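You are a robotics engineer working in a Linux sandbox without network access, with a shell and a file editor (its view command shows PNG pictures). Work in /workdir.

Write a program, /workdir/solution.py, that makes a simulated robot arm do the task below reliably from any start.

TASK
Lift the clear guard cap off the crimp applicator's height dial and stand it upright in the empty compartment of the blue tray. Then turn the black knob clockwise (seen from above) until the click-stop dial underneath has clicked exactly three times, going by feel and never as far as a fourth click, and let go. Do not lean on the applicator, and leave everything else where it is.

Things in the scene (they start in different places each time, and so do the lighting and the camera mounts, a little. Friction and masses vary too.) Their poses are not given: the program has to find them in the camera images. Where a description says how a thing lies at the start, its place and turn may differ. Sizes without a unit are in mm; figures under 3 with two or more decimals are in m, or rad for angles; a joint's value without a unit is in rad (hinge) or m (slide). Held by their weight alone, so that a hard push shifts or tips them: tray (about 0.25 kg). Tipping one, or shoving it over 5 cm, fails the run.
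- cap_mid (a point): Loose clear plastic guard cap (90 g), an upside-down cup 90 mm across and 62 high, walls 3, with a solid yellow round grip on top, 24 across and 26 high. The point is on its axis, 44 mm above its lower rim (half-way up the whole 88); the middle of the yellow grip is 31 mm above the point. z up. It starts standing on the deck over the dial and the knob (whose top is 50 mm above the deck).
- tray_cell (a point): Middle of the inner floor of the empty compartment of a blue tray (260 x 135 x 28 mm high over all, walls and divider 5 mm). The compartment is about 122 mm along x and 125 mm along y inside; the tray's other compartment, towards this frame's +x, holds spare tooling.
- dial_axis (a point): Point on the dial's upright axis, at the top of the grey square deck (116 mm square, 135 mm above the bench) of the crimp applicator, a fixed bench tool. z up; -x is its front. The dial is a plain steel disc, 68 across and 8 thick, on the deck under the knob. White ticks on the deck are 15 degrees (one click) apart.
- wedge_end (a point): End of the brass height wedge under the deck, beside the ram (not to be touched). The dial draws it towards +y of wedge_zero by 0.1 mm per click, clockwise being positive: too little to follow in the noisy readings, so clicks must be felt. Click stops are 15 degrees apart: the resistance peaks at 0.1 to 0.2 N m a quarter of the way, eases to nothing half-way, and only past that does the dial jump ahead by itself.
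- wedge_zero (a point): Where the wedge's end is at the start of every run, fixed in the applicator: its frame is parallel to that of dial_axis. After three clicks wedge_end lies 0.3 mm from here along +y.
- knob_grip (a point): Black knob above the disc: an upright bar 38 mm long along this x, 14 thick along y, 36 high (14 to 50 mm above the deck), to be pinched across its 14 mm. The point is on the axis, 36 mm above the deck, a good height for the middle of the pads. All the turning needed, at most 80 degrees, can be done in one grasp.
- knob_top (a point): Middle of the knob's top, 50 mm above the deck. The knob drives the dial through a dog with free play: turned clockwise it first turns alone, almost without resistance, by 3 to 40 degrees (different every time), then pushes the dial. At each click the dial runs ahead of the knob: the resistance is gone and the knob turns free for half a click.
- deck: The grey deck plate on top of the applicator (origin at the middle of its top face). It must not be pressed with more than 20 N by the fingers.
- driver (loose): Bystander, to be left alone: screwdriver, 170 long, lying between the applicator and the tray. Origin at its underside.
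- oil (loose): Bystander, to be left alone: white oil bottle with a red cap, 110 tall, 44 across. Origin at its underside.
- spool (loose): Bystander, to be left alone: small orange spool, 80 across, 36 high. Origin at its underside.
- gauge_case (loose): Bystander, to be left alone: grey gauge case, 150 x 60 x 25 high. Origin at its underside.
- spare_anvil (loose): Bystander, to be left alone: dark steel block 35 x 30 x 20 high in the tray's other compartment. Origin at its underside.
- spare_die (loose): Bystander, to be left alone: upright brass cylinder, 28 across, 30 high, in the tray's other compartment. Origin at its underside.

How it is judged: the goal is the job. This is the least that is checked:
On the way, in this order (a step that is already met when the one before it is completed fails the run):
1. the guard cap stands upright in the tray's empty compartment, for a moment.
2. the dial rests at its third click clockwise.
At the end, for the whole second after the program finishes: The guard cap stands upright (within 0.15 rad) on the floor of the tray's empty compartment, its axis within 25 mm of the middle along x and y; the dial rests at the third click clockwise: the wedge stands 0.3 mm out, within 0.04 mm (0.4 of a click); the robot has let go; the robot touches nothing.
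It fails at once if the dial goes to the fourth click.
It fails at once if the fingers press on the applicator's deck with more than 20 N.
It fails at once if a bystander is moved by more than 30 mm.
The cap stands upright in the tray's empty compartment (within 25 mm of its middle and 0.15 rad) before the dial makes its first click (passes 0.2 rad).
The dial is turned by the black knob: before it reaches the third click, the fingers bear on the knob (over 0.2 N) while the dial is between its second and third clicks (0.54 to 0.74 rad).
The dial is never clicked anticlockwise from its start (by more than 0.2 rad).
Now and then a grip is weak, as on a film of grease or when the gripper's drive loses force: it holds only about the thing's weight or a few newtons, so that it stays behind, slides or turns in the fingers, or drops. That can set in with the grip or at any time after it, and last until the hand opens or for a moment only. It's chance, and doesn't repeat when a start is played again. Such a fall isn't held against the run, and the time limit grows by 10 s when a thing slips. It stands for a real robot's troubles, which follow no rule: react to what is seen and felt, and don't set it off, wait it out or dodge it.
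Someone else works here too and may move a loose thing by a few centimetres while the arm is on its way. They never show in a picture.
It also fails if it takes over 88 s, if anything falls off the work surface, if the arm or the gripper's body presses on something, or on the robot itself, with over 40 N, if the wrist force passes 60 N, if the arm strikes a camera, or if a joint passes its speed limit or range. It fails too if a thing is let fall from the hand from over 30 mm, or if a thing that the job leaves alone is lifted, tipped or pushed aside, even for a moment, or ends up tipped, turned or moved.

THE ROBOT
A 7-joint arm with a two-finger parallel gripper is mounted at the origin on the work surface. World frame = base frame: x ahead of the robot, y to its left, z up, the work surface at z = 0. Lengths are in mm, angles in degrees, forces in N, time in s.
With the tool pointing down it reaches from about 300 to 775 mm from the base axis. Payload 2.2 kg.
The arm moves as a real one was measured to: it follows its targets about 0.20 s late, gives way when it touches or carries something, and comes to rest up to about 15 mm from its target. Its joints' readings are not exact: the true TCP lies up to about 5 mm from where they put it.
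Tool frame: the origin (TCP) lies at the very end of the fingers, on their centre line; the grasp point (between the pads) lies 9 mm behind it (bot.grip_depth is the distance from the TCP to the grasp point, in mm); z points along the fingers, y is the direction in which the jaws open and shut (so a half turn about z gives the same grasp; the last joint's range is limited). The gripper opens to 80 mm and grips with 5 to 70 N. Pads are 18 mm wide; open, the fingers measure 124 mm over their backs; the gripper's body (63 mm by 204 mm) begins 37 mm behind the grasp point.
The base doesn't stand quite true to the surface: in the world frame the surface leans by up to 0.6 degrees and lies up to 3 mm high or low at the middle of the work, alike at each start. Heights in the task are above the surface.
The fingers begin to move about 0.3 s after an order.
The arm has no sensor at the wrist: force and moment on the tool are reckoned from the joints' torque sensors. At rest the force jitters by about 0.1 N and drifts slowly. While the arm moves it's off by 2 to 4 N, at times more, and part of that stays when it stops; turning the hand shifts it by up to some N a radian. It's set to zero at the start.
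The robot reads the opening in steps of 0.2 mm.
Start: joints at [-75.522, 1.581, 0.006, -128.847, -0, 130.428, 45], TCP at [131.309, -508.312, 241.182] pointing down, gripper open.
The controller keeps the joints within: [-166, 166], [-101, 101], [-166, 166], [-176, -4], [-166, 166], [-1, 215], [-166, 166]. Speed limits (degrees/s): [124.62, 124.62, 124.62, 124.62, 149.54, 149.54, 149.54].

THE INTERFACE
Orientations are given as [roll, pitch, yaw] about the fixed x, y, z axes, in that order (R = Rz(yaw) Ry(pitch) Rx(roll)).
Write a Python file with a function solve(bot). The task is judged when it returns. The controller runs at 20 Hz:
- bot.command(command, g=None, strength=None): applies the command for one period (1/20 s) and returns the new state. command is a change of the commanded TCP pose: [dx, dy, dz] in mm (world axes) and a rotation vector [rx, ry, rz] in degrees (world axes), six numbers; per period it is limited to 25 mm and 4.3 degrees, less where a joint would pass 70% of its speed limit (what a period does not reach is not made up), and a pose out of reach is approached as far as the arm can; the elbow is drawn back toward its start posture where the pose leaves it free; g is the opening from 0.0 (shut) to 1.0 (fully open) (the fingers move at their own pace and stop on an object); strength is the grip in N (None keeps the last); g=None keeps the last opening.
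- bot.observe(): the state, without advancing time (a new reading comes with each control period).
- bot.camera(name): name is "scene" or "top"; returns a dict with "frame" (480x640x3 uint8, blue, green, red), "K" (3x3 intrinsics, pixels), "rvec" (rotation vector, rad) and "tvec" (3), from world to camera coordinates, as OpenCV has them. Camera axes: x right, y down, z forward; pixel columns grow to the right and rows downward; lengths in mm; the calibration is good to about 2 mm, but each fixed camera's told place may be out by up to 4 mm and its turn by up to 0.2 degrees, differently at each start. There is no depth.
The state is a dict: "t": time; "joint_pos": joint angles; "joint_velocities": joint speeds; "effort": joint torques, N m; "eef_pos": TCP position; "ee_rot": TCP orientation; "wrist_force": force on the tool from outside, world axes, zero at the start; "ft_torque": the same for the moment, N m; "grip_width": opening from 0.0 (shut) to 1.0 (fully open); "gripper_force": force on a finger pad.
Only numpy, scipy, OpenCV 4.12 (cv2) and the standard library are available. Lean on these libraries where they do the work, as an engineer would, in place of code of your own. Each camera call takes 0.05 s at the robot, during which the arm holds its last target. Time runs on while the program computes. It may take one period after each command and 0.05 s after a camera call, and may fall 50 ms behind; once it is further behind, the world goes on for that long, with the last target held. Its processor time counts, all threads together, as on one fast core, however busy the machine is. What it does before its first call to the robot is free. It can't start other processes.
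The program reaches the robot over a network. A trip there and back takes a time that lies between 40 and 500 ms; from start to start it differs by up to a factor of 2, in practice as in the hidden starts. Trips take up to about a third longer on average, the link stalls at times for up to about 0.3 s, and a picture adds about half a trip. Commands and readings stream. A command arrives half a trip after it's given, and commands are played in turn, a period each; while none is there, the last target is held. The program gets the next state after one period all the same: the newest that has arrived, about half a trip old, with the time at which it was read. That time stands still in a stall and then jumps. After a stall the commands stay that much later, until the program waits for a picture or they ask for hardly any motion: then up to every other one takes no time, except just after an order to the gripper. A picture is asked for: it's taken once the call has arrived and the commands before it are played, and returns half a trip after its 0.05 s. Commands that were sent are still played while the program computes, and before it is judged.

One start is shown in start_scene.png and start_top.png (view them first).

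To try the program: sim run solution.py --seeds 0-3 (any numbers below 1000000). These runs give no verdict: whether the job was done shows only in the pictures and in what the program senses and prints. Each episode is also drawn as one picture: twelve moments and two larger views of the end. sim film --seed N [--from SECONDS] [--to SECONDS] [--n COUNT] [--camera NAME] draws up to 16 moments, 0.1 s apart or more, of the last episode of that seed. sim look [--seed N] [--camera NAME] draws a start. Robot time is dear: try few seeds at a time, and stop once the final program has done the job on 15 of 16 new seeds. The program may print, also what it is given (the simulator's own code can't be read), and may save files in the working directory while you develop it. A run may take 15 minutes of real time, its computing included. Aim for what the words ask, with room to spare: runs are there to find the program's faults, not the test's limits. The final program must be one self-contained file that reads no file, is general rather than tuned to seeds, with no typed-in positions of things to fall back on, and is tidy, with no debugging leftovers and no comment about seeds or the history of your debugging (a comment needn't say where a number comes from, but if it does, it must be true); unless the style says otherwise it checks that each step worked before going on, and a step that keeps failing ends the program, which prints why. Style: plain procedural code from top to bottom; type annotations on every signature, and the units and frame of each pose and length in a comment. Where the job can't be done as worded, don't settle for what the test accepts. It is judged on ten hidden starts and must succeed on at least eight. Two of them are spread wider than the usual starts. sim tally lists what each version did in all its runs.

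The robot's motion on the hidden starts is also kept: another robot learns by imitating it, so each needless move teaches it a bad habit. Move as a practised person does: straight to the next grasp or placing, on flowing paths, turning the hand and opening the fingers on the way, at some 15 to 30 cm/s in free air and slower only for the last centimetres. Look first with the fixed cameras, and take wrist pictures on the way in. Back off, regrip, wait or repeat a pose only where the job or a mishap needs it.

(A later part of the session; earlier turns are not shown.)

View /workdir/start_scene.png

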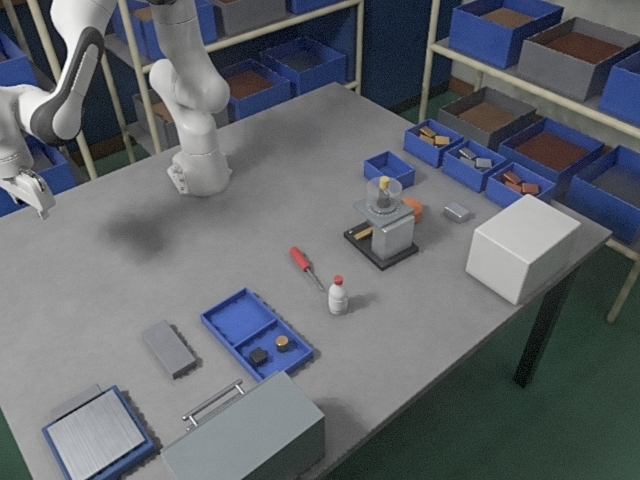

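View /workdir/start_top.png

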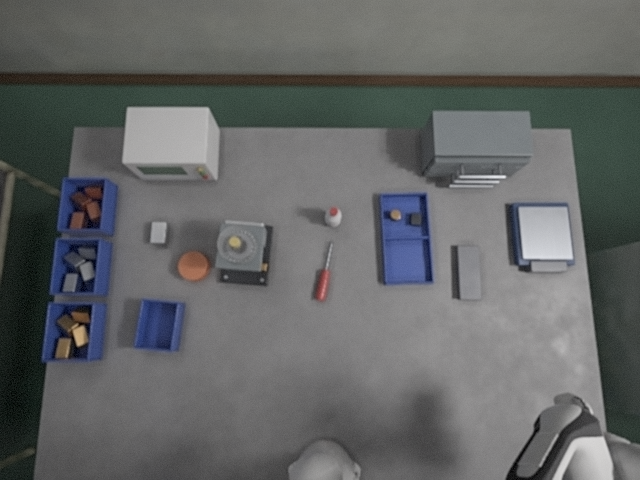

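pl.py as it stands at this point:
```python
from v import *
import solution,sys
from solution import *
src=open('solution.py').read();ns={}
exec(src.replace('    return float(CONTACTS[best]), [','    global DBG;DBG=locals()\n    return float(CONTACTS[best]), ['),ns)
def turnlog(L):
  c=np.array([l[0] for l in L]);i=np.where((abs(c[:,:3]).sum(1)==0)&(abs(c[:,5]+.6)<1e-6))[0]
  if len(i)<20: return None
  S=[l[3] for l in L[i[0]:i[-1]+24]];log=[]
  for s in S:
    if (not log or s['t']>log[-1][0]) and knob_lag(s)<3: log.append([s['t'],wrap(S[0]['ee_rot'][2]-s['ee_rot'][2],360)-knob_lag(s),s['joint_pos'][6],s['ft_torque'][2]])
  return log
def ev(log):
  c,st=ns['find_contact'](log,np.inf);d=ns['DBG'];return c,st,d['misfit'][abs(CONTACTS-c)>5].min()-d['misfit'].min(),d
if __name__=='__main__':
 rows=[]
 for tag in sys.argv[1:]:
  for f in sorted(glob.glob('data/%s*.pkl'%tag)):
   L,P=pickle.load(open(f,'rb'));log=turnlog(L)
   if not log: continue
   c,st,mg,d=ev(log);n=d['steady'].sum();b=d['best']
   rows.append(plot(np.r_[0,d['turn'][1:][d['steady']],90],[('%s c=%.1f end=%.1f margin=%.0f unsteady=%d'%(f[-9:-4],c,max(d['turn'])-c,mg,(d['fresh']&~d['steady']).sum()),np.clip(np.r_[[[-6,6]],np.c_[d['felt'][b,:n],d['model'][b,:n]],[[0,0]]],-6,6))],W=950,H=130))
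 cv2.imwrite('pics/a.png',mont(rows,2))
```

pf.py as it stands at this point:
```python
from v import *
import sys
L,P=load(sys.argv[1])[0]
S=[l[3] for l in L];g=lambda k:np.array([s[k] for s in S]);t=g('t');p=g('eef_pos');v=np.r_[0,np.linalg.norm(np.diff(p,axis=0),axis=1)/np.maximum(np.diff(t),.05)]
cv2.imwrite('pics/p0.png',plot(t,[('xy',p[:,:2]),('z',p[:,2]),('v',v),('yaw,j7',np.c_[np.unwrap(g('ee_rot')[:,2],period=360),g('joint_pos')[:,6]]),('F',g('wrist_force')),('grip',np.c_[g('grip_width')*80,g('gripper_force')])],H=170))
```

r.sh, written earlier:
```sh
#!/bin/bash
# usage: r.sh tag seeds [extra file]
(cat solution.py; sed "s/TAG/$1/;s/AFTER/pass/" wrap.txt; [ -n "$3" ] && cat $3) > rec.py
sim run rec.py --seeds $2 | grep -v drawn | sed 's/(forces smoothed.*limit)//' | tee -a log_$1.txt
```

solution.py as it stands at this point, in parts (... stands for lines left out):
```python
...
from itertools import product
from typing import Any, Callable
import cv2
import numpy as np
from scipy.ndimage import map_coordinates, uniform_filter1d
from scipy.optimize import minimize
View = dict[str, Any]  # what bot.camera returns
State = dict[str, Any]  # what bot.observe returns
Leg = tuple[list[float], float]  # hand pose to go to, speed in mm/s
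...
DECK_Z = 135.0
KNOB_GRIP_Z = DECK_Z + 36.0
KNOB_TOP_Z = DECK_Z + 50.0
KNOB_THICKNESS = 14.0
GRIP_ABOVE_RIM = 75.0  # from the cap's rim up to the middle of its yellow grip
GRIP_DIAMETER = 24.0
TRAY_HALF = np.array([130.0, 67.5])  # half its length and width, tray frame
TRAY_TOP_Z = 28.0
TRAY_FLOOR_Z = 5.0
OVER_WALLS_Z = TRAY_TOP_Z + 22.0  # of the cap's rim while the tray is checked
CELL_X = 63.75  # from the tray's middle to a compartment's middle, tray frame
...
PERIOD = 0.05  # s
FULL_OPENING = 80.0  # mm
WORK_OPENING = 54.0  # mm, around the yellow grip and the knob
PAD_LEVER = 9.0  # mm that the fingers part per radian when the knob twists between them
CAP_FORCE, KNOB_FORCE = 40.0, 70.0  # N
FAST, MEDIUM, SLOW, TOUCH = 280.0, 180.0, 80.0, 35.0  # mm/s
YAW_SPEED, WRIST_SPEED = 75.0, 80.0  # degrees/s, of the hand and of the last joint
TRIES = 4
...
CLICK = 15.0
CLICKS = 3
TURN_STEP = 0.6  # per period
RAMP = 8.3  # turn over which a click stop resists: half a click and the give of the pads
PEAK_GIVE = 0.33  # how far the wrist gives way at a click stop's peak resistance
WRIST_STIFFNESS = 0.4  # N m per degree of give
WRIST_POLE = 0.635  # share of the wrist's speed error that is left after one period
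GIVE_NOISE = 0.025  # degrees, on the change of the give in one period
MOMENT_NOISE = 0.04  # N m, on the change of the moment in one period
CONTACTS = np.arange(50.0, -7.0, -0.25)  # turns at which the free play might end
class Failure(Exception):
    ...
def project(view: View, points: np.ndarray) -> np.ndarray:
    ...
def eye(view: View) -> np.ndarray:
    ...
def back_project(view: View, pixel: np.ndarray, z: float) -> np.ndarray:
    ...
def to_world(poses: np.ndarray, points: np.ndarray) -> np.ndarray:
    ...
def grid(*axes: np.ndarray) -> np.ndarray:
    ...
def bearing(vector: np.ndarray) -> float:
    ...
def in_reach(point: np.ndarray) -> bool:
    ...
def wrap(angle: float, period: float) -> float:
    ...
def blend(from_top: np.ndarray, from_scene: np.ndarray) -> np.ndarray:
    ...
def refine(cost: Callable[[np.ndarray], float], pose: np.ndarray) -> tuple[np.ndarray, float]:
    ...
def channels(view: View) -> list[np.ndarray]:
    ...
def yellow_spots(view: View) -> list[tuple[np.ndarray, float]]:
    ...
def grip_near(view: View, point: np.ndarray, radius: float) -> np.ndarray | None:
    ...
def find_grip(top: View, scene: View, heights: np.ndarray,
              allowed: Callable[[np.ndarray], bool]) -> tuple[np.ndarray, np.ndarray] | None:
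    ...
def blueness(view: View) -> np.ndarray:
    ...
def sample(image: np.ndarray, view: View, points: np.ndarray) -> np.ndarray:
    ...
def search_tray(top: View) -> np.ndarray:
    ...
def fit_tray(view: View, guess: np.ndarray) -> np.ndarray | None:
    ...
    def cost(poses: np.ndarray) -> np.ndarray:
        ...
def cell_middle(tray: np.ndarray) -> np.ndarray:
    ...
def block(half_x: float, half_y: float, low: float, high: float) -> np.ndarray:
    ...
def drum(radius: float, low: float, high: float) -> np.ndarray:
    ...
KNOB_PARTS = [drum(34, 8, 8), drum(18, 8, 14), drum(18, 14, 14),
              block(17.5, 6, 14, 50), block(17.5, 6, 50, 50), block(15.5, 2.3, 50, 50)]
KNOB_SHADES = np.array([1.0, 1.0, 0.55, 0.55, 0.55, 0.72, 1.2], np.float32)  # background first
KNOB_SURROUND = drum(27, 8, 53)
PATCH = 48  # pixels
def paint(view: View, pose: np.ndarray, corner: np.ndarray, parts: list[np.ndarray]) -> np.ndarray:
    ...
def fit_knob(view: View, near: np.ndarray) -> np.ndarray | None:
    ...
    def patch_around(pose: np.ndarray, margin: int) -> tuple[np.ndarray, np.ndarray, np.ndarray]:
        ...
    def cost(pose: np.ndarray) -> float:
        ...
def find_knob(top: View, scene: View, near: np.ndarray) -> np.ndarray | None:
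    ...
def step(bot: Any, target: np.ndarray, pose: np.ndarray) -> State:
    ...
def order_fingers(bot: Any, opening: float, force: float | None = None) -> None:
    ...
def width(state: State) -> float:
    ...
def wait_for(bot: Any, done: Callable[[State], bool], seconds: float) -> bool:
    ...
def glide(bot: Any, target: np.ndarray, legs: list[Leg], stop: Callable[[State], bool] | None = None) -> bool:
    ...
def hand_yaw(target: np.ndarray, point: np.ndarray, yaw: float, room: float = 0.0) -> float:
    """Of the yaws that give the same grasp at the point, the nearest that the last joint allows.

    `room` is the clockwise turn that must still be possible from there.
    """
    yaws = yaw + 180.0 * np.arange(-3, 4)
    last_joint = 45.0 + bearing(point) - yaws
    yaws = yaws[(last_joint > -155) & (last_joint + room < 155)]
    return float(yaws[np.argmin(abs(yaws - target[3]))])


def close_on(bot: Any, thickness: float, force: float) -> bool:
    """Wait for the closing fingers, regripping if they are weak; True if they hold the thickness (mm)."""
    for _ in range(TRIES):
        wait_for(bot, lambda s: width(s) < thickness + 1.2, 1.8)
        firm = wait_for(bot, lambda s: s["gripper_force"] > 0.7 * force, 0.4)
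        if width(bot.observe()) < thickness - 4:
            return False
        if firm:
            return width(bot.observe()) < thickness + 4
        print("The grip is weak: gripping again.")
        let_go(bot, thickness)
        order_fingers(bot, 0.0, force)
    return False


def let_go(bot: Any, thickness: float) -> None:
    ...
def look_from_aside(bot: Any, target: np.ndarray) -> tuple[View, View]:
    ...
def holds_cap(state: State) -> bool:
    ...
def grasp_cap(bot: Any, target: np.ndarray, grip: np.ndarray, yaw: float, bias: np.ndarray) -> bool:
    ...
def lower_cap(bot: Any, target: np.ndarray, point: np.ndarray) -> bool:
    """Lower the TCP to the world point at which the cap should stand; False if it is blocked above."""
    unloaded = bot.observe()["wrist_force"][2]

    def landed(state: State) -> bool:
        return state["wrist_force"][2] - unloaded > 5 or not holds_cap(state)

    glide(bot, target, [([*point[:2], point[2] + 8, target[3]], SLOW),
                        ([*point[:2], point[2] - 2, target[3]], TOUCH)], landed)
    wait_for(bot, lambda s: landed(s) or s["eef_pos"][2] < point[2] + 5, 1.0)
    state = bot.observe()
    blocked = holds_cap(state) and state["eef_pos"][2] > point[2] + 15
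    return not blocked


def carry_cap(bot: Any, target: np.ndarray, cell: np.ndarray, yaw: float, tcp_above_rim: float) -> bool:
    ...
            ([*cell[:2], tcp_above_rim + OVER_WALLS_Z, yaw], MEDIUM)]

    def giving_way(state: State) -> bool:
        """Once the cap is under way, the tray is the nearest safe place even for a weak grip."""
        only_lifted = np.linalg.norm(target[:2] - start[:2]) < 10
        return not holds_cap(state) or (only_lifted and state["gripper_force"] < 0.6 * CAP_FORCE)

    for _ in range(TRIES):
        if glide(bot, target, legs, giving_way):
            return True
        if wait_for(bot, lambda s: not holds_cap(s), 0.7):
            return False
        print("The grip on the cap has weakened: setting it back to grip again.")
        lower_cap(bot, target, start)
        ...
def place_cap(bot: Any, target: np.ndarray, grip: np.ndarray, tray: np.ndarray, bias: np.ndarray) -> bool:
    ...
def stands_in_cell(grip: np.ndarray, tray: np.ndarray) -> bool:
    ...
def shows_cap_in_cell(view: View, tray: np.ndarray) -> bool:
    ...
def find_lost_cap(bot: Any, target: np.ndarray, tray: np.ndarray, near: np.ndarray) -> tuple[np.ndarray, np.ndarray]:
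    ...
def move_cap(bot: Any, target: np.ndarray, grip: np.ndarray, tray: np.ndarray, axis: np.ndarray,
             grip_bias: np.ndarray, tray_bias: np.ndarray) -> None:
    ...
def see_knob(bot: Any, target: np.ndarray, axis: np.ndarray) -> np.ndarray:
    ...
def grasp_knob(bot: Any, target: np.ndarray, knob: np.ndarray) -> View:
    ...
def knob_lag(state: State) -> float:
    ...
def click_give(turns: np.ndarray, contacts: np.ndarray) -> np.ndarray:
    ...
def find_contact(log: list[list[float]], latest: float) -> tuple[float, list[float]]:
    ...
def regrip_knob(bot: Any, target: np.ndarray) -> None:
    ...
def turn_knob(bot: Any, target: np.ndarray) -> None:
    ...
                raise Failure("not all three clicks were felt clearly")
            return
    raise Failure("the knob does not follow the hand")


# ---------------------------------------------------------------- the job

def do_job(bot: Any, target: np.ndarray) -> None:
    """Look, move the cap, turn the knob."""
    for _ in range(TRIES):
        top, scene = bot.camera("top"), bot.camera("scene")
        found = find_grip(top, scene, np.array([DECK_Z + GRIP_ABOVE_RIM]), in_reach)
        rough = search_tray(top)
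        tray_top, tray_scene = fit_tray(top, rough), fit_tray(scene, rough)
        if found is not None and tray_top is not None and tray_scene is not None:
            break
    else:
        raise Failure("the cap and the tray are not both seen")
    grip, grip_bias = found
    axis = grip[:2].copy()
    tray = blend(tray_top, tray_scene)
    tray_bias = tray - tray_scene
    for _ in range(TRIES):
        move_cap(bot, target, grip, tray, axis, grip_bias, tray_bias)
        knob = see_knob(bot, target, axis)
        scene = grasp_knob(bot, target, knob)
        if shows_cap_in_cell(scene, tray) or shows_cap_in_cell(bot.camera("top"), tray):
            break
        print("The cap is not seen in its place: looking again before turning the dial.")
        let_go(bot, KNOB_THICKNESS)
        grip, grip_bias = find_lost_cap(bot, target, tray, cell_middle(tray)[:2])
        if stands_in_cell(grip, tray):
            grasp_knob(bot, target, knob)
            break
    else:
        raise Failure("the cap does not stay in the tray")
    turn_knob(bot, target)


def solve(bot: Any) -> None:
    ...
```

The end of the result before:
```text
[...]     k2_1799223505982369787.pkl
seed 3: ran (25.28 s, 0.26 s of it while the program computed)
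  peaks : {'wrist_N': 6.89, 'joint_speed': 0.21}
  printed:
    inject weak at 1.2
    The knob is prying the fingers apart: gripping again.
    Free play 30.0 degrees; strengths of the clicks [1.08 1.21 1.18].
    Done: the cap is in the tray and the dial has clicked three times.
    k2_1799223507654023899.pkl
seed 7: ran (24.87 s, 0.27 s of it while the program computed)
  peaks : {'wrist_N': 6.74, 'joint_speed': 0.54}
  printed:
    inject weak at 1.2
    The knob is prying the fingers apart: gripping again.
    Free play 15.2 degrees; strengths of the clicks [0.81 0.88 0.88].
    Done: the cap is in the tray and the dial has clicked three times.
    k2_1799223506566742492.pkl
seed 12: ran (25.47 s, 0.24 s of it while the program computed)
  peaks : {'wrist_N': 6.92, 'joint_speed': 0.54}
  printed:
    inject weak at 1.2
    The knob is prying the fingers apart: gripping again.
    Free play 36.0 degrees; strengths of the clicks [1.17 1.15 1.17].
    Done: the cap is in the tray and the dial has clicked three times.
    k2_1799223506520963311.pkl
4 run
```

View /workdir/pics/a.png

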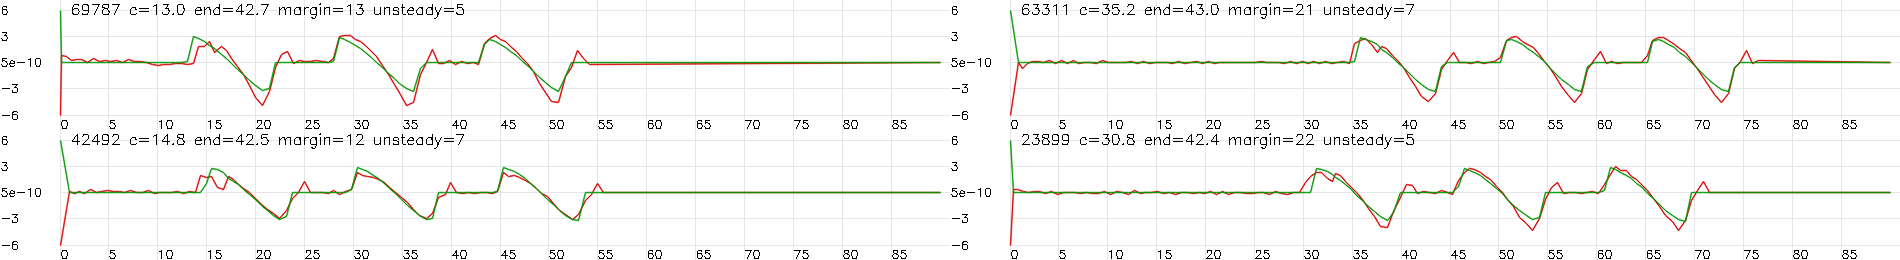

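```bash
cd /workdir; cat > inj_all.txt <<'E'
_cmd=_Rec.command
def _c(s,c,g=None,strength=None):
    if not hasattr(s,'n'): s.n=0;s.m=0
    if s.m==0 and s.b.observe()['gripper_force']>30 and c[2]>0: s.m=1;strength=8
    if abs(c[5]+.6)<1e-6 and c[0]==0:
        s.n+=1
        if s.n==1: s.k=[50,70][int(s.b.observe()['eef_pos'][1]>0)];print('inject weak at',s.k*.6)
        if s.n==s.k: strength=5
    return _cmd(s,c,g,strength)
_Rec.command=_c
_mc=move_cap
def move_cap(bot,target,grip,tray,*a):
    grip[:2]+=[14,-16];tray+=[-25,30,6]
    return _mc(bot,target,grip,tray,*a)
E
./r.sh a1 0,1,7 inj_all.txt; python3 pl.py a1; python3 pf.py a1
```

View /workdir/pics/a.png

View /workdir/pics/p0.png

```text
seed 0: ran (29.32 s, 0.3 s of it while the program computed)
  peaks : {'wrist_N': 8.84, 'joint_speed': 0.52}
  printed:
    The cap has moved by 19 mm.
    The grip on the cap has weakened: setting it back to grip again.
    The tray has moved by 34 mm.
    inject weak at 42.0
    The knob is prying the fingers apart: gripping again.
    Free play 23.5 degrees; strengths of the clicks [0.94 0.81 0.94].
    Done: the cap is in the tray and the dial has clicked three times.
    a1_1799223569275483416.pkl
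seed 1: ran (28.11 s, 0.23 s of it while the program computed)
  peaks : {'wrist_N': 6.25, 'joint_speed': 0.55}
  printed:
    The cap has moved by 21 mm.
    The grip on the cap has weakened: setting it back to grip again.
    The tray has moved by 35 mm.
    inject weak at 30.0
    The knob is prying the fingers apart: gripping again.
    Free play 15.2 degrees; strengths of the clicks [1.23 1.21 1.2 ].
    Done: the cap is in the tray and the dial has clicked three times.
    a1_1799223565241436219.pkl
seed 7: ran (29.02 s, 0.27 s of it while the program computed)
  peaks : {'wrist_N': 6.64, 'joint_speed': 0.53}
  printed:
    The cap has moved by 21 mm.
    The grip on the cap has weakened: setting it back to grip again.
    The tray has moved by 33 mm.
    inject weak at 30.0
    The knob is prying the fingers apart: gripping again.
    Free play 14.0 degrees; strengths of the clicks [0.87 0.86 0.93].
    Done: the cap is in the tray and the dial has clicked three times.
    a1_1799223566631505139.pkl
3 run
```

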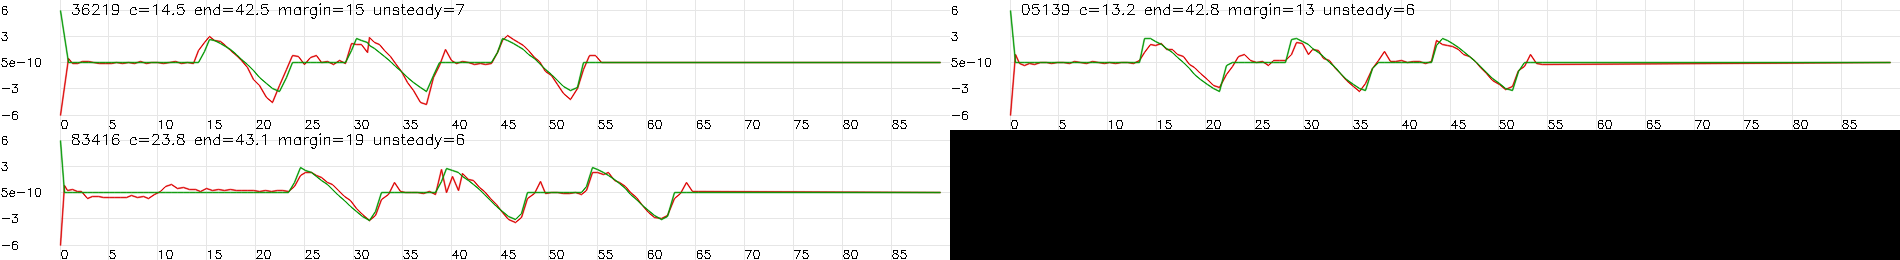

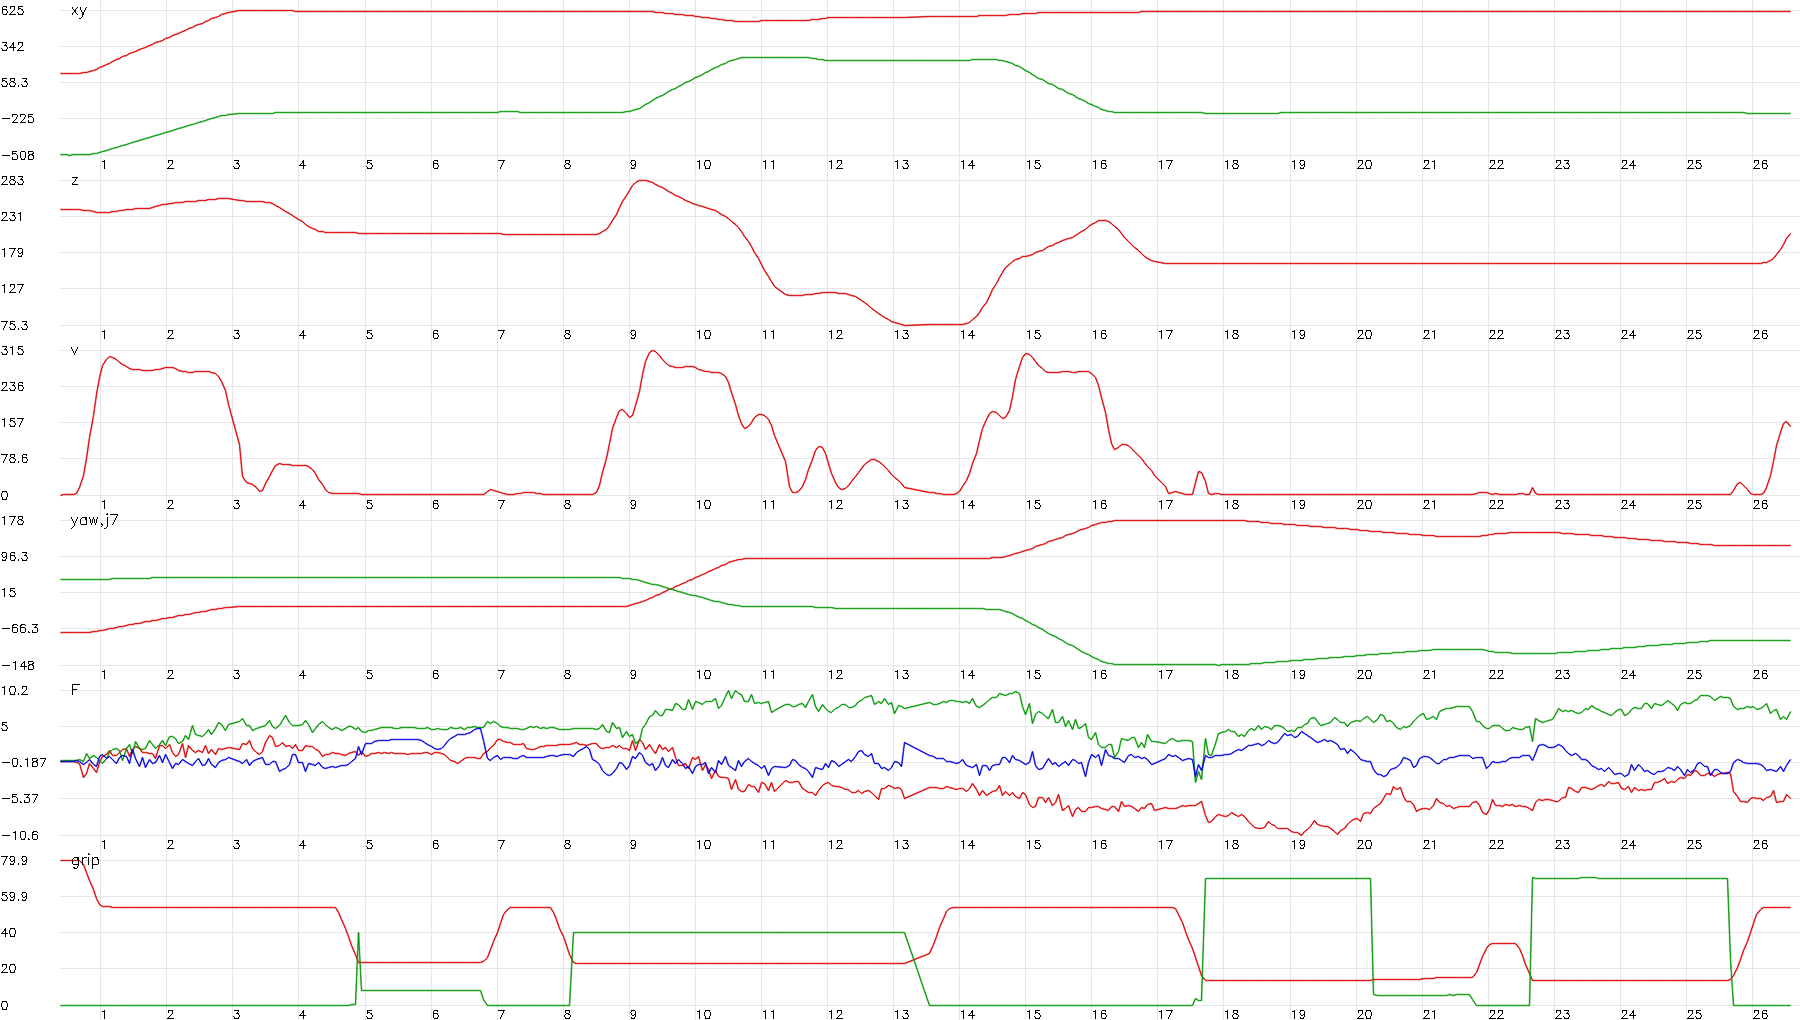

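```bash
cd /workdir; cat > t21.py <<'E'
from pl import *
for f in sorted(sum([glob.glob('data/%s*.pkl'%t) for t in sys.argv[1:]],[])):
  L,P=pickle.load(open(f,'rb'));log=turnlog(L)
  if not log: continue
  c,st,mg,d=ev(log);t=P[0][2];s=[l[3] for l in L if l[3]['gripper_force']>45][-1];p=s['eef_pos']
  xs=np.arange(-130,130,1.);im=sample(cv2.GaussianBlur(t['frame'].mean(2),(0,0),.8),t,grid(xs+p[0],xs+p[1],[135.])).reshape(260,260);im=cv2.GaussianBlur(im,(0,0),2)
  gx,gy=np.gradient(im);z=gx+1j*gy;R=np.hypot(*np.meshgrid(xs,xs));m=(R>55)&(R<115)
  a=np.degrees(np.angle((z**4/(abs(z)**2+1e-9))[m].sum()))/4
  print(f[5:8],f[-9:-4],'play %.1f  applicator yaw %.1f  final knob-applicator %.1f margin %.0f'%(c,a,wrap(s['ee_rot'][2]-a,180),mg))
E
python3 t21.py s1 s2 k1 k2 a1
```

```text
a1_ 36219 play 14.5  applicator yaw 26.6  final knob-applicator -86.2 margin 15
a1_ 05139 play 13.2  applicator yaw -14.1  final knob-applicator -87.1 margin 13
a1_ 83416 play 23.8  applicator yaw -27.4  final knob-applicator -86.1 margin 19
k1_ 29970 play 19.8  applicator yaw -3.7  final knob-applicator -88.5 margin 1
k1_ 88801 play 28.5  applicator yaw 15.9  final knob-applicator -39.0 margin 15
k1_ 49575 play 32.0  applicator yaw -14.1  final knob-applicator 74.4 margin 14
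k2_ 69787 play 13.0  applicator yaw 26.6  final knob-applicator -85.0 margin 13
k2_ 63311 play 35.2  applicator yaw -16.9  final knob-applicator -87.6 margin 21
k2_ 42492 play 14.8  applicator yaw -14.1  final knob-applicator -87.8 margin 12
k2_ 23899 play 30.8  applicator yaw 3.4  final knob-applicator -83.9 margin 22
s1_ 20210 play 30.8  applicator yaw 3.4  final knob-applicator -84.8 margin 21
s1_ 12865 play 16.0  applicator yaw 26.7  final knob-applicator -86.8 margin 19
s1_ 33042 play 22.8  applicator yaw -27.4  final knob-applicator -86.2 margin 22
s1_ 03213 play 17.2  applicator yaw -23.3  final knob-applicator -84.9 margin 19
s2_ 50895 play 30.0  applicator yaw -12.6  final knob-applicator -85.2 margin 20
s2_ 73848 play 13.5  applicator yaw -14.1  final knob-applicator -87.7 margin 14
s2_ 11369 play 29.8  applicator yaw -23.6  final knob-applicator -87.1 margin 20
s2_ 19566 play 31.2  applicator yaw 14.2  final knob-applicator -83.0 margin 20
s2_ 05845 play 28.2  applicator yaw 15.8  final knob-applicator -85.5 margin 17
s2_ 65679 play 29.0  applicator yaw -20.5  final knob-applicator -85.1 margin 15
s2_ 03105 play 23.0  applicator yaw -27.6  final knob-applicator -85.6 margin 17
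s2_ 57429 play 20.8  applicator yaw -13.5  final knob-applicator -85.8 margin 18
s2_ 68000 play 34.5  applicator yaw -16.9  final knob-applicator -87.0 margin 22
```

```bash
cd /workdir; python3 - <<'E'
s=open('solution.py').read()
def rep(a,b):
    global s
    assert s.count(a)==1,a
    s=s.replace(a,b)
rep('''    last_joint = 45.0 + bearing(point) - yaws
    yaws = yaws[(last_joint > -155) & (last_joint + room < 155)]
    return float(yaws[np.argmin(abs(yaws - target[3]))])''','''    last_joint = 45.0 + bearing(point) - yaws
    travel = np.maximum(abs(yaws - target[3]), abs(last_joint - (45.0 + bearing(target) - target[3])))
    return float(yaws[np.argmin(np.where((last_joint > -145) & (last_joint + room < 155), travel, np.inf))])''')
rep('''    blocked = holds_cap(state) and state["eef_pos"][2] > point[2] + 15
    return not blocked''','''    return not (holds_cap(state) and state["eef_pos"][2] > point[2] + 18)''')
i=s.index('def do_job');j=s.index('    for _ in range(TRIES):\n        move_cap')
s=s[:i]+'''def survey(bot: Any) -> tuple[np.ndarray, np.ndarray, np.ndarray, np.ndarray]:
    """The grip's world point and the tray's flat pose, each followed by the scene camera's bias on it."""
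    for _ in range(TRIES):
        top, scene = bot.camera("top"), bot.camera("scene")
        found = find_grip(top, scene, np.array([DECK_Z + GRIP_ABOVE_RIM]), in_reach)
        tray_top = fit_tray(top, search_tray(top))
        if found is None or tray_top is None:
            continue
        grip, grip_bias = found
        tray_scene = fit_tray(scene, tray_top)
        if tray_scene is None:
            return grip, grip_bias, tray_top, grip_bias
        tray = blend(tray_top, tray_scene)
        return grip, grip_bias, tray, tray - tray_scene
    raise Failure("the cap and the tray are not both seen")


def do_job(bot: Any, target: np.ndarray) -> None:
    """Look, move the cap, and turn the knob once the cap is seen in its place."""
    grip, grip_bias, tray, tray_bias = survey(bot)
    axis = grip[:2].copy()
'''+s[j:]
open('solution.py','w').write(s)
E
cat > inj_play.txt <<'E'
_tk=turn_knob
def turn_knob(bot,target):
    for k in range(25): step(bot,target,target-[0,0,0,.58])
    wait_for(bot,lambda s:False,1.0)
    _tk(bot,target)
E
./r.sh p1 2,7 inj_play.txt; python3 t21.py p1; awk 'length>120' solution.py; sed -n '255,700p' solution.py
```

```text
seed 2: ran (23.9 s, 0.33 s of it while the program computed)
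  peaks : {'wrist_N': 5.96, 'joint_speed': 0.46}
  printed:
    Free play 3.0 degrees; strengths of the clicks [0.95 0.97 0.97].
    Done: the cap is in the tray and the dial has clicked three times.
    p1_1799223666840778525.pkl
seed 7: ran (26.89 s, 0.23 s of it while the program computed)
  peaks : {'wrist_N': 6.94, 'joint_speed': 0.54}
  printed:
    The grip on the cap has weakened: setting it back to grip again.
    Free play 0.5 degrees; strengths of the clicks [0.89 0.92 0.92].
    Done: the cap is in the tray and the dial has clicked three times.
    p1_1799223669778446246.pkl
2 run
p1_ 78525 play 3.8  applicator yaw -23.3  final knob-applicator -84.7 margin 20
p1_ 46246 play 1.5  applicator yaw -14.1  final knob-applicator -87.2 margin 16
    for label, part in enumerate(parts, 1):
        pixels = (project(view, to_world(pose, part)) - corner + 0.5) * 4 - 0.5
        cv2.fillConvexPoly(fine, cv2.convexHull(np.round(pixels * 16).astype(np.int32)), label, shift=4)
    shares = [cv2.resize((fine == label).astype(np.float32), (PATCH, PATCH), interpolation=cv2.INTER_AREA)
              for label in range(len(parts) + 1)]
    return cv2.GaussianBlur(np.dstack(shares), (0, 0), 0.9)


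def fit_knob(view: View, near: np.ndarray) -> np.ndarray | None:
    """Flat pose of the knob near a world point, by matching a painted knob to one picture."""
    grey = np.sqrt(cv2.GaussianBlur(cv2.cvtColor(view["frame"], cv2.COLOR_BGR2GRAY).astype(np.float32), (0, 0), 0.6))
    middle_z, reach = DECK_Z + 27, 10  # mm, pixels

    def patch_around(pose: np.ndarray, margin: int) -> tuple[np.ndarray, np.ndarray, np.ndarray]:
        corner = np.round(project(view, np.array([*pose[:2], middle_z]))) - PATCH // 2
        patch = cv2.getRectSubPix(grey, (PATCH + 2 * margin,) * 2, tuple(corner + (PATCH - 1) / 2))
        return corner, patch, paint(view, pose, corner, [KNOB_SURROUND])[..., 1] > 0.5

    corner, window, mask = patch_around(np.array([*near[:2], 0.0]), reach)
    matches = []
    for yaw in range(-90, 90, 10):
        template = paint(view, np.array([*near[:2], yaw]), corner, KNOB_PARTS) @ KNOB_SHADES
        _, score, _, shift = cv2.minMaxLoc(
            cv2.matchTemplate(window, template, cv2.TM_CCOEFF_NORMED, mask=mask.astype(np.uint8)))
        matches.append((score, yaw, shift))
    _, yaw, shift = max(matches)
    pixel = project(view, np.array([*near[:2], middle_z])) + shift - reach
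    rough = np.array([*back_project(view, pixel, middle_z)[:2], yaw])

    corner, patch, mask = patch_around(rough, 0)
    seen = np.append(patch[mask], 0.7 * KNOB_SHADES * np.median(patch[mask]))

    def cost(pose: np.ndarray) -> float:
        """Unexplained share of the patch's variance, the shades loosely tied to the usual ones."""
        shares = np.vstack([paint(view, pose, corner, KNOB_PARTS)[mask], 0.7 * np.eye(len(KNOB_SHADES))])
        shades = np.linalg.solve(shares.T @ shares, shares.T @ seen)
        return float(np.mean((shares @ shades - seen) ** 2) / patch[mask].var())

    pose, misfit = refine(cost, rough)
    return pose if misfit < 0.3 else None


def find_knob(top: View, scene: View, near: np.ndarray) -> np.ndarray | None:
    """Flat pose of the knob, if both cameras see it and agree."""
    a, b = fit_knob(top, near), fit_knob(scene, near)
    if a is None or b is None:
        return None
    b[2] = a[2] + wrap(b[2] - a[2], 180)
    return blend(a, b) if np.linalg.norm(a[:2] - b[:2]) < 28 and abs(a[2] - b[2]) < 12 else None


# ---------------------------------------------------------------- moving

def step(bot: Any, target: np.ndarray, pose: np.ndarray) -> State:
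    """Command the hand pose for one period."""
    change = pose - target
    target[:] = pose
    return bot.command([*change[:3], 0.0, 0.0, change[3]])


def order_fingers(bot: Any, opening: float, force: float | None = None) -> None:
    """Order an opening (mm) and a grip force (N) without waiting for them."""
    bot.command([0.0] * 6, opening / FULL_OPENING, force)


def width(state: State) -> float:
    """The fingers' opening in mm."""
    return state["grip_width"] * FULL_OPENING


def wait_for(bot: Any, done: Callable[[State], bool], seconds: float) -> bool:
    """Hold the target until the state is as wanted; False if the time runs out first."""
    return done(bot.observe()) or any(done(bot.command([0.0] * 6)) for _ in range(round(seconds / PERIOD)))


def glide(bot: Any, target: np.ndarray, legs: list[Leg], stop: Callable[[State], bool] | None = None) -> bool:
    """Follow the legs as one path with rounded corners; False if `stop` cut it short.

    While the hand comes down on the path's end, its sideways error is steered out.
    """
    path = [target.copy()] * 5
    for pose, speed in legs:
        change = np.array(pose) - path[-1]
        wrist_turn = change[3] - (bearing(np.array(pose)) - bearing(path[-1]))
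        seconds = max(np.linalg.norm(change[:3]) / speed, abs(wrist_turn) / WRIST_SPEED, abs(change[3]) / YAW_SPEED)
        path.extend(np.linspace(path[-1], pose, int(np.ceil(seconds / PERIOD)) + 1)[1:])
    path = np.array(path + [path[-1]] * 4)
    for _ in range(2):
        path = uniform_filter1d(path, 5, axis=0, mode="nearest")
    trim = np.zeros(4)
    for k in range(1, len(path)):
        state = step(bot, target, path[k] + trim)
        if stop is not None and stop(state):
            return False
        error = path[-1, :2] - state["eef_pos"][:2]
        earlier = path[max(k - 8, 0)]
        if earlier[2] > path[-1, 2] and np.allclose(earlier[:2], path[-1, :2], atol=3) and np.linalg.norm(error) < 15:
            trim[:2] += 0.06 * error
    return True


def hand_yaw(target: np.ndarray, point: np.ndarray, yaw: float, room: float = 0.0) -> float:
    """Of the yaws that give the same grasp at the point, the nearest that the last joint allows.

    `room` is the clockwise turn that must still be possible from there.
    """
    yaws = yaw + 180.0 * np.arange(-3, 4)
    last_joint = 45.0 + bearing(point) - yaws
    travel = np.maximum(abs(yaws - target[3]), abs(last_joint - (45.0 + bearing(target) - target[3])))
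    return float(yaws[np.argmin(np.where((last_joint > -145) & (last_joint + room < 155), travel, np.inf))])


def close_on(bot: Any, thickness: float, force: float) -> bool:
    """Wait for the closing fingers, regripping if they are weak; True if they hold the thickness (mm)."""
    for _ in range(TRIES):
        wait_for(bot, lambda s: width(s) < thickness + 1.2, 1.8)
        firm = wait_for(bot, lambda s: s["gripper_force"] > 0.7 * force, 0.4)
        if width(bot.observe()) < thickness - 4:
            return False
        if firm:
            return width(bot.observe()) < thickness + 4
        print("The grip is weak: gripping again.")
        let_go(bot, thickness)
        order_fingers(bot, 0.0, force)
    return False


def let_go(bot: Any, thickness: float) -> None:
    """Open the fingers until they are clear of a thing of the thickness (mm)."""
    order_fingers(bot, WORK_OPENING)
    if not wait_for(bot, lambda s: width(s) > thickness + 14, 2.5):
        raise Failure("the fingers do not open")


def look_from_aside(bot: Any, target: np.ndarray) -> tuple[View, View]:
    """Draw the hand back out of both cameras' way and take their pictures."""
    swing = -40.0
    x, y, _ = to_world(np.array([0.0, 0.0, bearing(target) + swing]), np.array([[340.0, 0.0, 0.0]]))[0]
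    z = max(target[2], 260.0)
    glide(bot, target, [([*target[:2], z, target[3]], MEDIUM), ([x, y, 290.0, target[3] + swing], FAST)])
    return bot.camera("top"), bot.camera("scene")


# ---------------------------------------------------------------- the cap

def holds_cap(state: State) -> bool:
    """Whether the yellow grip is still between the pads."""
    return width(state) > GRIP_DIAMETER - 6


def grasp_cap(bot: Any, target: np.ndarray, grip: np.ndarray, yaw: float, bias: np.ndarray) -> bool:
    """Take the cap by its grip (world point, updated if the cap has been moved meanwhile)."""
    order_fingers(bot, WORK_OPENING)
    legs = [([*grip[:2], grip[2] + 45, yaw], FAST)]
    if grip[2] < KNOB_TOP_Z:
        legs.insert(0, ([*grip[:2], KNOB_TOP_Z + 50, yaw], FAST))
    glide(bot, target, legs)
    seen = grip_near(bot.camera("scene"), grip - bias, 60.0)
    legs = []
    if seen is not None and np.linalg.norm(seen + bias - grip) > 5:
        print(f"The cap has moved by {np.linalg.norm(seen + bias - grip):.0f} mm.")
        grip[:] = seen + bias
        legs.append(([*grip[:2], target[2], yaw], MEDIUM))
    glide(bot, target, legs + [([*grip[:2], grip[2] - 2, yaw], SLOW)])
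    order_fingers(bot, 0.0, CAP_FORCE)
    return close_on(bot, GRIP_DIAMETER, CAP_FORCE)


def lower_cap(bot: Any, target: np.ndarray, point: np.ndarray) -> bool:
    """Lower the TCP to the world point at which the cap should stand; False if it is blocked above."""
    unloaded = bot.observe()["wrist_force"][2]

    def landed(state: State) -> bool:
        return state["wrist_force"][2] - unloaded > 5 or not holds_cap(state)

    glide(bot, target, [([*point[:2], point[2] + 8, target[3]], SLOW),
                        ([*point[:2], point[2] - 2, target[3]], TOUCH)], landed)
    wait_for(bot, lambda s: landed(s) or s["eef_pos"][2] < point[2] + 5, 1.0)
    state = bot.observe()
    return not (holds_cap(state) and state["eef_pos"][2] > point[2] + 18)


def carry_cap(bot: Any, target: np.ndarray, cell: np.ndarray, yaw: float, tcp_above_rim: float) -> bool:
    """Carry the cap to just over the cell's middle (world point); False if it slips out."""
    start = np.array([*target[:2], bot.observe()["eef_pos"][2]])
    way = cell[:2] - start[:2]
    share = 70.0 / max(np.linalg.norm(way), 140.0)  # of the way, until the cap has passed the knob
    over_bottle = tcp_above_rim + 150
    lifted = max(start[2] + 80, over_bottle)
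    legs = [([*start[:2], lifted, target[3]], MEDIUM),
            ([*start[:2] + share * way, lifted, target[3] + share * (yaw - target[3])], FAST),
            ([*cell[:2], over_bottle, yaw], FAST),
            ([*cell[:2], tcp_above_rim + OVER_WALLS_Z, yaw], MEDIUM)]

    def giving_way(state: State) -> bool:
        """Once the cap is under way, the tray is the nearest safe place even for a weak grip."""
        only_lifted = np.linalg.norm(target[:2] - start[:2]) < 10
        return not holds_cap(state) or (only_lifted and state["gripper_force"] < 0.6 * CAP_FORCE)

    for _ in range(TRIES):
        if glide(bot, target, legs, giving_way):
            return True
        if wait_for(bot, lambda s: not holds_cap(s), 0.7):
            return False
        print("The grip on the cap has weakened: setting it back to grip again.")
        lower_cap(bot, target, start)
        let_go(bot, GRIP_DIAMETER)
        glide(bot, target, [([*start, target[3]], SLOW)])
        order_fingers(bot, 0.0, CAP_FORCE)
        if not close_on(bot, GRIP_DIAMETER, CAP_FORCE):
            return False
    raise Failure("the grip on the cap keeps weakening")


def place_cap(bot: Any, target: np.ndarray, grip: np.ndarray, tray: np.ndarray, bias: np.ndarray) -> bool:
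    """Stand the cap, just grasped at the world point `grip`, in the tray; False if it slips out.

    The tray's flat pose is updated if it has been moved meanwhile.
    """
    tcp_above_rim = bot.observe()["eef_pos"][2] - grip[2] + GRIP_ABOVE_RIM
    cell = cell_middle(tray)
    yaw = hand_yaw(target, cell, tray[2] + 90)  # the gripper's body lies along the tray
    if not carry_cap(bot, target, cell, yaw, tcp_above_rim):
        return False
    hover = target[2]
    for _ in range(TRIES):
        seen = fit_tray(bot.camera("scene"), tray - bias)
        if seen is not None and np.linalg.norm(cell_middle(seen + bias) - cell) > 5:
            tray[:] = seen + bias
            print(f"The tray has moved by {np.linalg.norm(cell_middle(tray) - cell):.0f} mm.")
            cell = cell_middle(tray)
            glide(bot, target, [([*cell[:2], hover, yaw], MEDIUM)])
        if lower_cap(bot, target, cell + [0.0, 0.0, tcp_above_rim]):
            return holds_cap(bot.observe())
        print("The cap has met something above the tray's floor.")
        glide(bot, target, [([*target[:2], hover, yaw], SLOW)])
    raise Failure("the cap does not go down into the tray")


def stands_in_cell(grip: np.ndarray, tray: np.ndarray) -> bool:
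    """Whether a grip at the world point belongs to a cap on the floor of the empty compartment."""
    offset = to_world(np.array([0.0, 0.0, -tray[2]]), (grip - cell_middle(tray))[None])[0]
    return bool(abs(offset[:2]).max() < 22 and abs(offset[2] - GRIP_ABOVE_RIM) < 6)


def shows_cap_in_cell(view: View, tray: np.ndarray) -> bool:
    """Whether one picture shows the grip where it belongs, measured from the tray in that picture."""
    seen_tray = fit_tray(view, tray)
    if seen_tray is None:
        return False
    grip = grip_near(view, cell_middle(seen_tray) + [0.0, 0.0, GRIP_ABOVE_RIM], 40.0)
    return grip is not None and stands_in_cell(grip, seen_tray)


def find_lost_cap(bot: Any, target: np.ndarray, tray: np.ndarray, near: np.ndarray) -> tuple[np.ndarray, np.ndarray]:
    """What find_grip returns, looking around the xy `near` with the arm aside. Updates the tray's pose."""
    top, scene = look_from_aside(bot, target)
    tray_top, tray_scene = fit_tray(top, tray), fit_tray(scene, tray)
    if tray_top is not None and tray_scene is not None:
        tray[:] = blend(tray_top, tray_scene)
    found = find_grip(top, scene, np.arange(10.0, 260.0, 5.0), lambda p: np.linalg.norm(p[:2] - near) < 300)
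    if found is None:
        raise Failure("the cap is not seen anywhere")
    grip = found[0]
    if grip[2] < GRIP_ABOVE_RIM - 15 or not in_reach(grip):
        raise Failure("the cap has toppled or rolled out of reach, and cannot be taken from above")
    # Where it seems to stand on the bench, in the tray or on the deck, that height is the better one.
    standing = GRIP_ABOVE_RIM + np.array([TRAY_FLOOR_Z / 2, DECK_Z])
    return find_grip(top, scene, standing[abs(standing - grip[2]) < 10],
                     lambda p: np.linalg.norm(p - grip) < 30) or found


def move_cap(bot: Any, target: np.ndarray, grip: np.ndarray, tray: np.ndarray, axis: np.ndarray,
             grip_bias: np.ndarray, tray_bias: np.ndarray) -> None:
    """Get the cap into the tray, taking it up again wherever it slips out. `axis` is the dial's xy."""
    for _ in range(TRIES):
        beside = np.linalg.norm(grip[:2] - axis) > 60
        # Next to the applicator, the gripper's long body must not point at it.
        yaw = hand_yaw(target, grip, bearing(axis - grip[:2]) if beside else bearing(grip))
        placed = grasp_cap(bot, target, grip, yaw, grip_bias) and place_cap(bot, target, grip, tray, tray_bias)
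        order_fingers(bot, WORK_OPENING)
        if placed:
            return
        print("The cap is not in the hand: looking for it.")
        lost_at = target[:2].copy()
        if np.linalg.norm(lost_at - grip[:2]) < 100:
            glide(bot, target, [([*grip[:2], max(target[2], grip[2] + 45), yaw], MEDIUM)])
            if grip_near(bot.camera("scene"), grip - grip_bias, 12.0) is not None:
                continue
        grip, grip_bias = find_lost_cap(bot, target, tray, lost_at)
        if stands_in_cell(grip, tray):
            return
    raise Failure("the cap keeps slipping out of the hand")


# ---------------------------------------------------------------- the knob

def see_knob(bot: Any, target: np.ndarray, axis: np.ndarray) -> np.ndarray:
    """Flat pose of the knob near the dial's xy, seen while the fingers let go of the cap."""
    knob = find_knob(bot.camera("top"), bot.camera("scene"), axis)
    if not wait_for(bot, lambda s: width(s) > GRIP_DIAMETER + 14, 2.5):
        raise Failure("the fingers do not let go of the cap")
    if knob is None:
        print("The knob is hidden: looking again with the arm aside.")
        knob = find_knob(*look_from_aside(bot, target), axis)
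    if knob is None:
        raise Failure("the knob is not seen")
    return knob


def grasp_knob(bot: Any, target: np.ndarray, knob: np.ndarray) -> View:
    """Pinch the knob across its bar. Returns a scene picture taken while the fingers close."""
    # A little anticlockwise of the bar, so that closing on it does not use up the free play.
    yaw = hand_yaw(target, knob, knob[2] + 1.5, room=90.0)
    glide(bot, target, [([*target[:2], max(target[2], 165.0), target[3]], MEDIUM),
                        ([*knob[:2], KNOB_TOP_Z + 45, yaw], FAST),
                        ([*knob[:2], KNOB_TOP_Z + 10, yaw], 1.5 * SLOW),
                        ([*knob[:2], KNOB_GRIP_Z - bot.grip_depth + 2, yaw], SLOW)])
    order_fingers(bot, 0.0, KNOB_FORCE)
    scene = bot.camera("scene")
    if not close_on(bot, KNOB_THICKNESS, KNOB_FORCE):
        raise Failure("the fingers get no hold of the knob")
    # Closing has centred the hand on the knob: stop pulling it back.
    step(bot, target, np.array([*bot.observe()["eef_pos"][:2], *target[2:]]))
    return scene


def knob_lag(state: State) -> float:
    """Degrees by which the knob stays behind the hand when it pries the fingers apart."""
    return float(np.clip(np.degrees((width(state) - KNOB_THICKNESS) / PAD_LEVER), 0.0, 25.0))


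def click_give(turns: np.ndarray, contacts: np.ndarray) -> np.ndarray:
    """The wrist's give at each turn (columns) if the free play ends at each contact (rows)."""
    driven = turns - contacts[:, None]
    return PEAK_GIVE * np.sin(np.pi * np.minimum(np.maximum(driven, 0) % CLICK, RAMP) / RAMP)


def find_contact(log: list[list[float]], latest: float) -> tuple[float, list[float]]:
    """The turn at which the free play ends, and how strongly each click has shown (1 is usual).

    The log's rows are [time in s, turn, last joint's angle, moment about z in N m]. The changes of
    resistance from row to row are compared with those that each possible contact would cause.
    The moment shows them, but noisily. The last joint gives way under load, so at a steady command
    its speed shows them far better, except on starting and when the link stalls. `latest` is a
    turn by which the knob is known to have met the dial.
    """
    time, turn, joint, moment = np.array(log).T
    expected = np.diff(click_give(turn, CONTACTS))
    fresh = turn[1:] > np.maximum.accumulate(turn)[:-1] + 0.1  # a click is felt only the first time

    advance = np.diff(joint)
    give = TURN_STEP - (advance - WRIST_POLE * np.append(0.0, advance[:-1])) / (1 - WRIST_POLE)
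    even = (abs(np.diff(time) - PERIOD) < 1e-3) & (abs(give) < 0.22)
    steady = fresh & even & np.append(False, even[:-1]) & np.append(even[1:], True)
    # The elbow's slow return to its posture adds a drift to the joint's speed.
    basis = np.vander(time[1:][steady] - time[0], 3)
    drift = (give - expected)[:, steady] @ np.linalg.pinv(basis).T @ basis.T

    # Both kinds of evidence side by side, in units of their noise.
    felt = np.hstack([(give[steady] - drift) / GIVE_NOISE,
                      np.tile(np.diff(moment)[fresh] / MOMENT_NOISE, (len(CONTACTS), 1))])
    model = np.hstack([expected[:, steady] / GIVE_NOISE, expected[:, fresh] * WRIST_STIFFNESS / MOMENT_NOISE])
    misfit = np.log1p((felt - model) ** 2).sum(axis=1) + 30.0 * (CONTACTS > latest)
    best = int(np.argmin(misfit))
    clicks = (np.append(turn[1:][steady], turn[1:][fresh]) - CONTACTS[best]) // CLICK
    shapes = [model[best] * (clicks == click) for click in range(CLICKS)]
    return float(CONTACTS[best]), [float(shape @ felt[best] / (shape @ shape + 1e-9)) for shape in shapes]


def regrip_knob(bot: Any, target: np.ndarray) -> None:
    """Grip afresh, with the hand turned back into the free play: against the dial the bar would jam askew."""
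    wait_for(bot, lambda s: abs(s["joint_velocities"][6]) < 2 and abs(wrap(s["ee_rot"][2] - target[3], 360)) < 2, 1.2)
    lag = knob_lag(bot.observe())
    order_fingers(bot, KNOB_THICKNESS + 20)
    glide(bot, target, [([*target[:3], target[3] + lag + 4], SLOW)])
    wait_for(bot, lambda s: width(s) > KNOB_THICKNESS + 14, 1.5)
    order_fingers(bot, 0.0, KNOB_FORCE)
    if not close_on(bot, KNOB_THICKNESS, KNOB_FORCE):
        raise Failure("the fingers get no new hold of the knob")


def turn_knob(bot: Any, target: np.ndarray) -> None:
    """Turn clockwise at a steady pace, and stop in the free stretch that follows the third click."""
    start = target[3]
    log: list[list[float]] = []
    contact, strengths, latest = CONTACTS.max(), [0.0] * CLICKS, np.inf
    regrips = idle = 0
    while idle * PERIOD < 2.0:
        left = contact + CLICKS * CLICK - 1.0 - (start - target[3])
        advance = TURN_STEP if left > TURN_STEP / 2 else 0.0
        idle = 0 if advance else idle + 1
        state = step(bot, target, target - [0.0, 0.0, 0.0, advance])
        lag = knob_lag(state)
        turn = wrap(start - state["ee_rot"][2], 360) - lag
        if lag > 4:
            print("The knob is prying the fingers apart: gripping again.")
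            regrips += 1
            if regrips > TRIES:
                raise Failure("the knob keeps twisting out of the fingers")
            # Only the dial's resistance pries, and the clicks counted so far stay counted.
            latest = min(latest, turn + 3, contact + CLICK / 2)
            regrip_knob(bot, target)
            continue
        if not log or state["t"] > log[-1][0]:
            log.append([state["t"], turn, state["joint_pos"][6], state["ft_torque"][2]])
        if len(log) > 2:
            contact, strengths = find_contact(log, latest)
        if turn > CONTACTS.max() + RAMP and max(strengths) < 0.3:
            raise Failure("the knob turns but no click is felt")
        if not advance and turn > contact + (CLICKS - 1) * CLICK + RAMP + 2:
            print(f"Free play {contact:.1f} degrees; strengths of the clicks {np.round(strengths, 2)}.")
            if min(strengths) < 0.3 and not regrips:
                raise Failure("not all three clicks were felt clearly")
            return
    raise Failure("the knob does not follow the hand")


# ---------------------------------------------------------------- the job

def survey(bot: Any) -> tuple[np.ndarray, np.ndarray, np.ndarray, np.ndarray]:
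    """The grip's world point and the tray's flat pose, each followed by the scene camera's bias on it."""
    for _ in range(TRIES):
        top, scene = bot.camera("top"), bot.camera("scene")
        found = find_grip(top, scene, np.array([DECK_Z + GRIP_ABOVE_RIM]), in_reach)
        tray_top = fit_tray(top, search_tray(top))
        if found is None or tray_top is None:
            continue
        grip, grip_bias = found
        tray_scene = fit_tray(scene, tray_top)
        if tray_scene is None:
            return grip, grip_bias, tray_top, grip_bias
        tray = blend(tray_top, tray_scene)
        return grip, grip_bias, tray, tray - tray_scene
    raise Failure("the cap and the tray are not both seen")


def do_job(bot: Any, target: np.ndarray) -> None:
    """Look, move the cap, and turn the knob once the cap is seen in its place."""
    grip, grip_bias, tray, tray_bias = survey(bot)
    axis = grip[:2].copy()
    for _ in range(TRIES):
        move_cap(bot, target, grip, tray, axis, grip_bias, tray_bias)
        knob = see_knob(bot, target, axis)
        scene = grasp_knob(bot, target, knob)
        if shows_cap_in_cell(scene, tray) or shows_cap_in_cell(bot.camera("top"), tray):
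```

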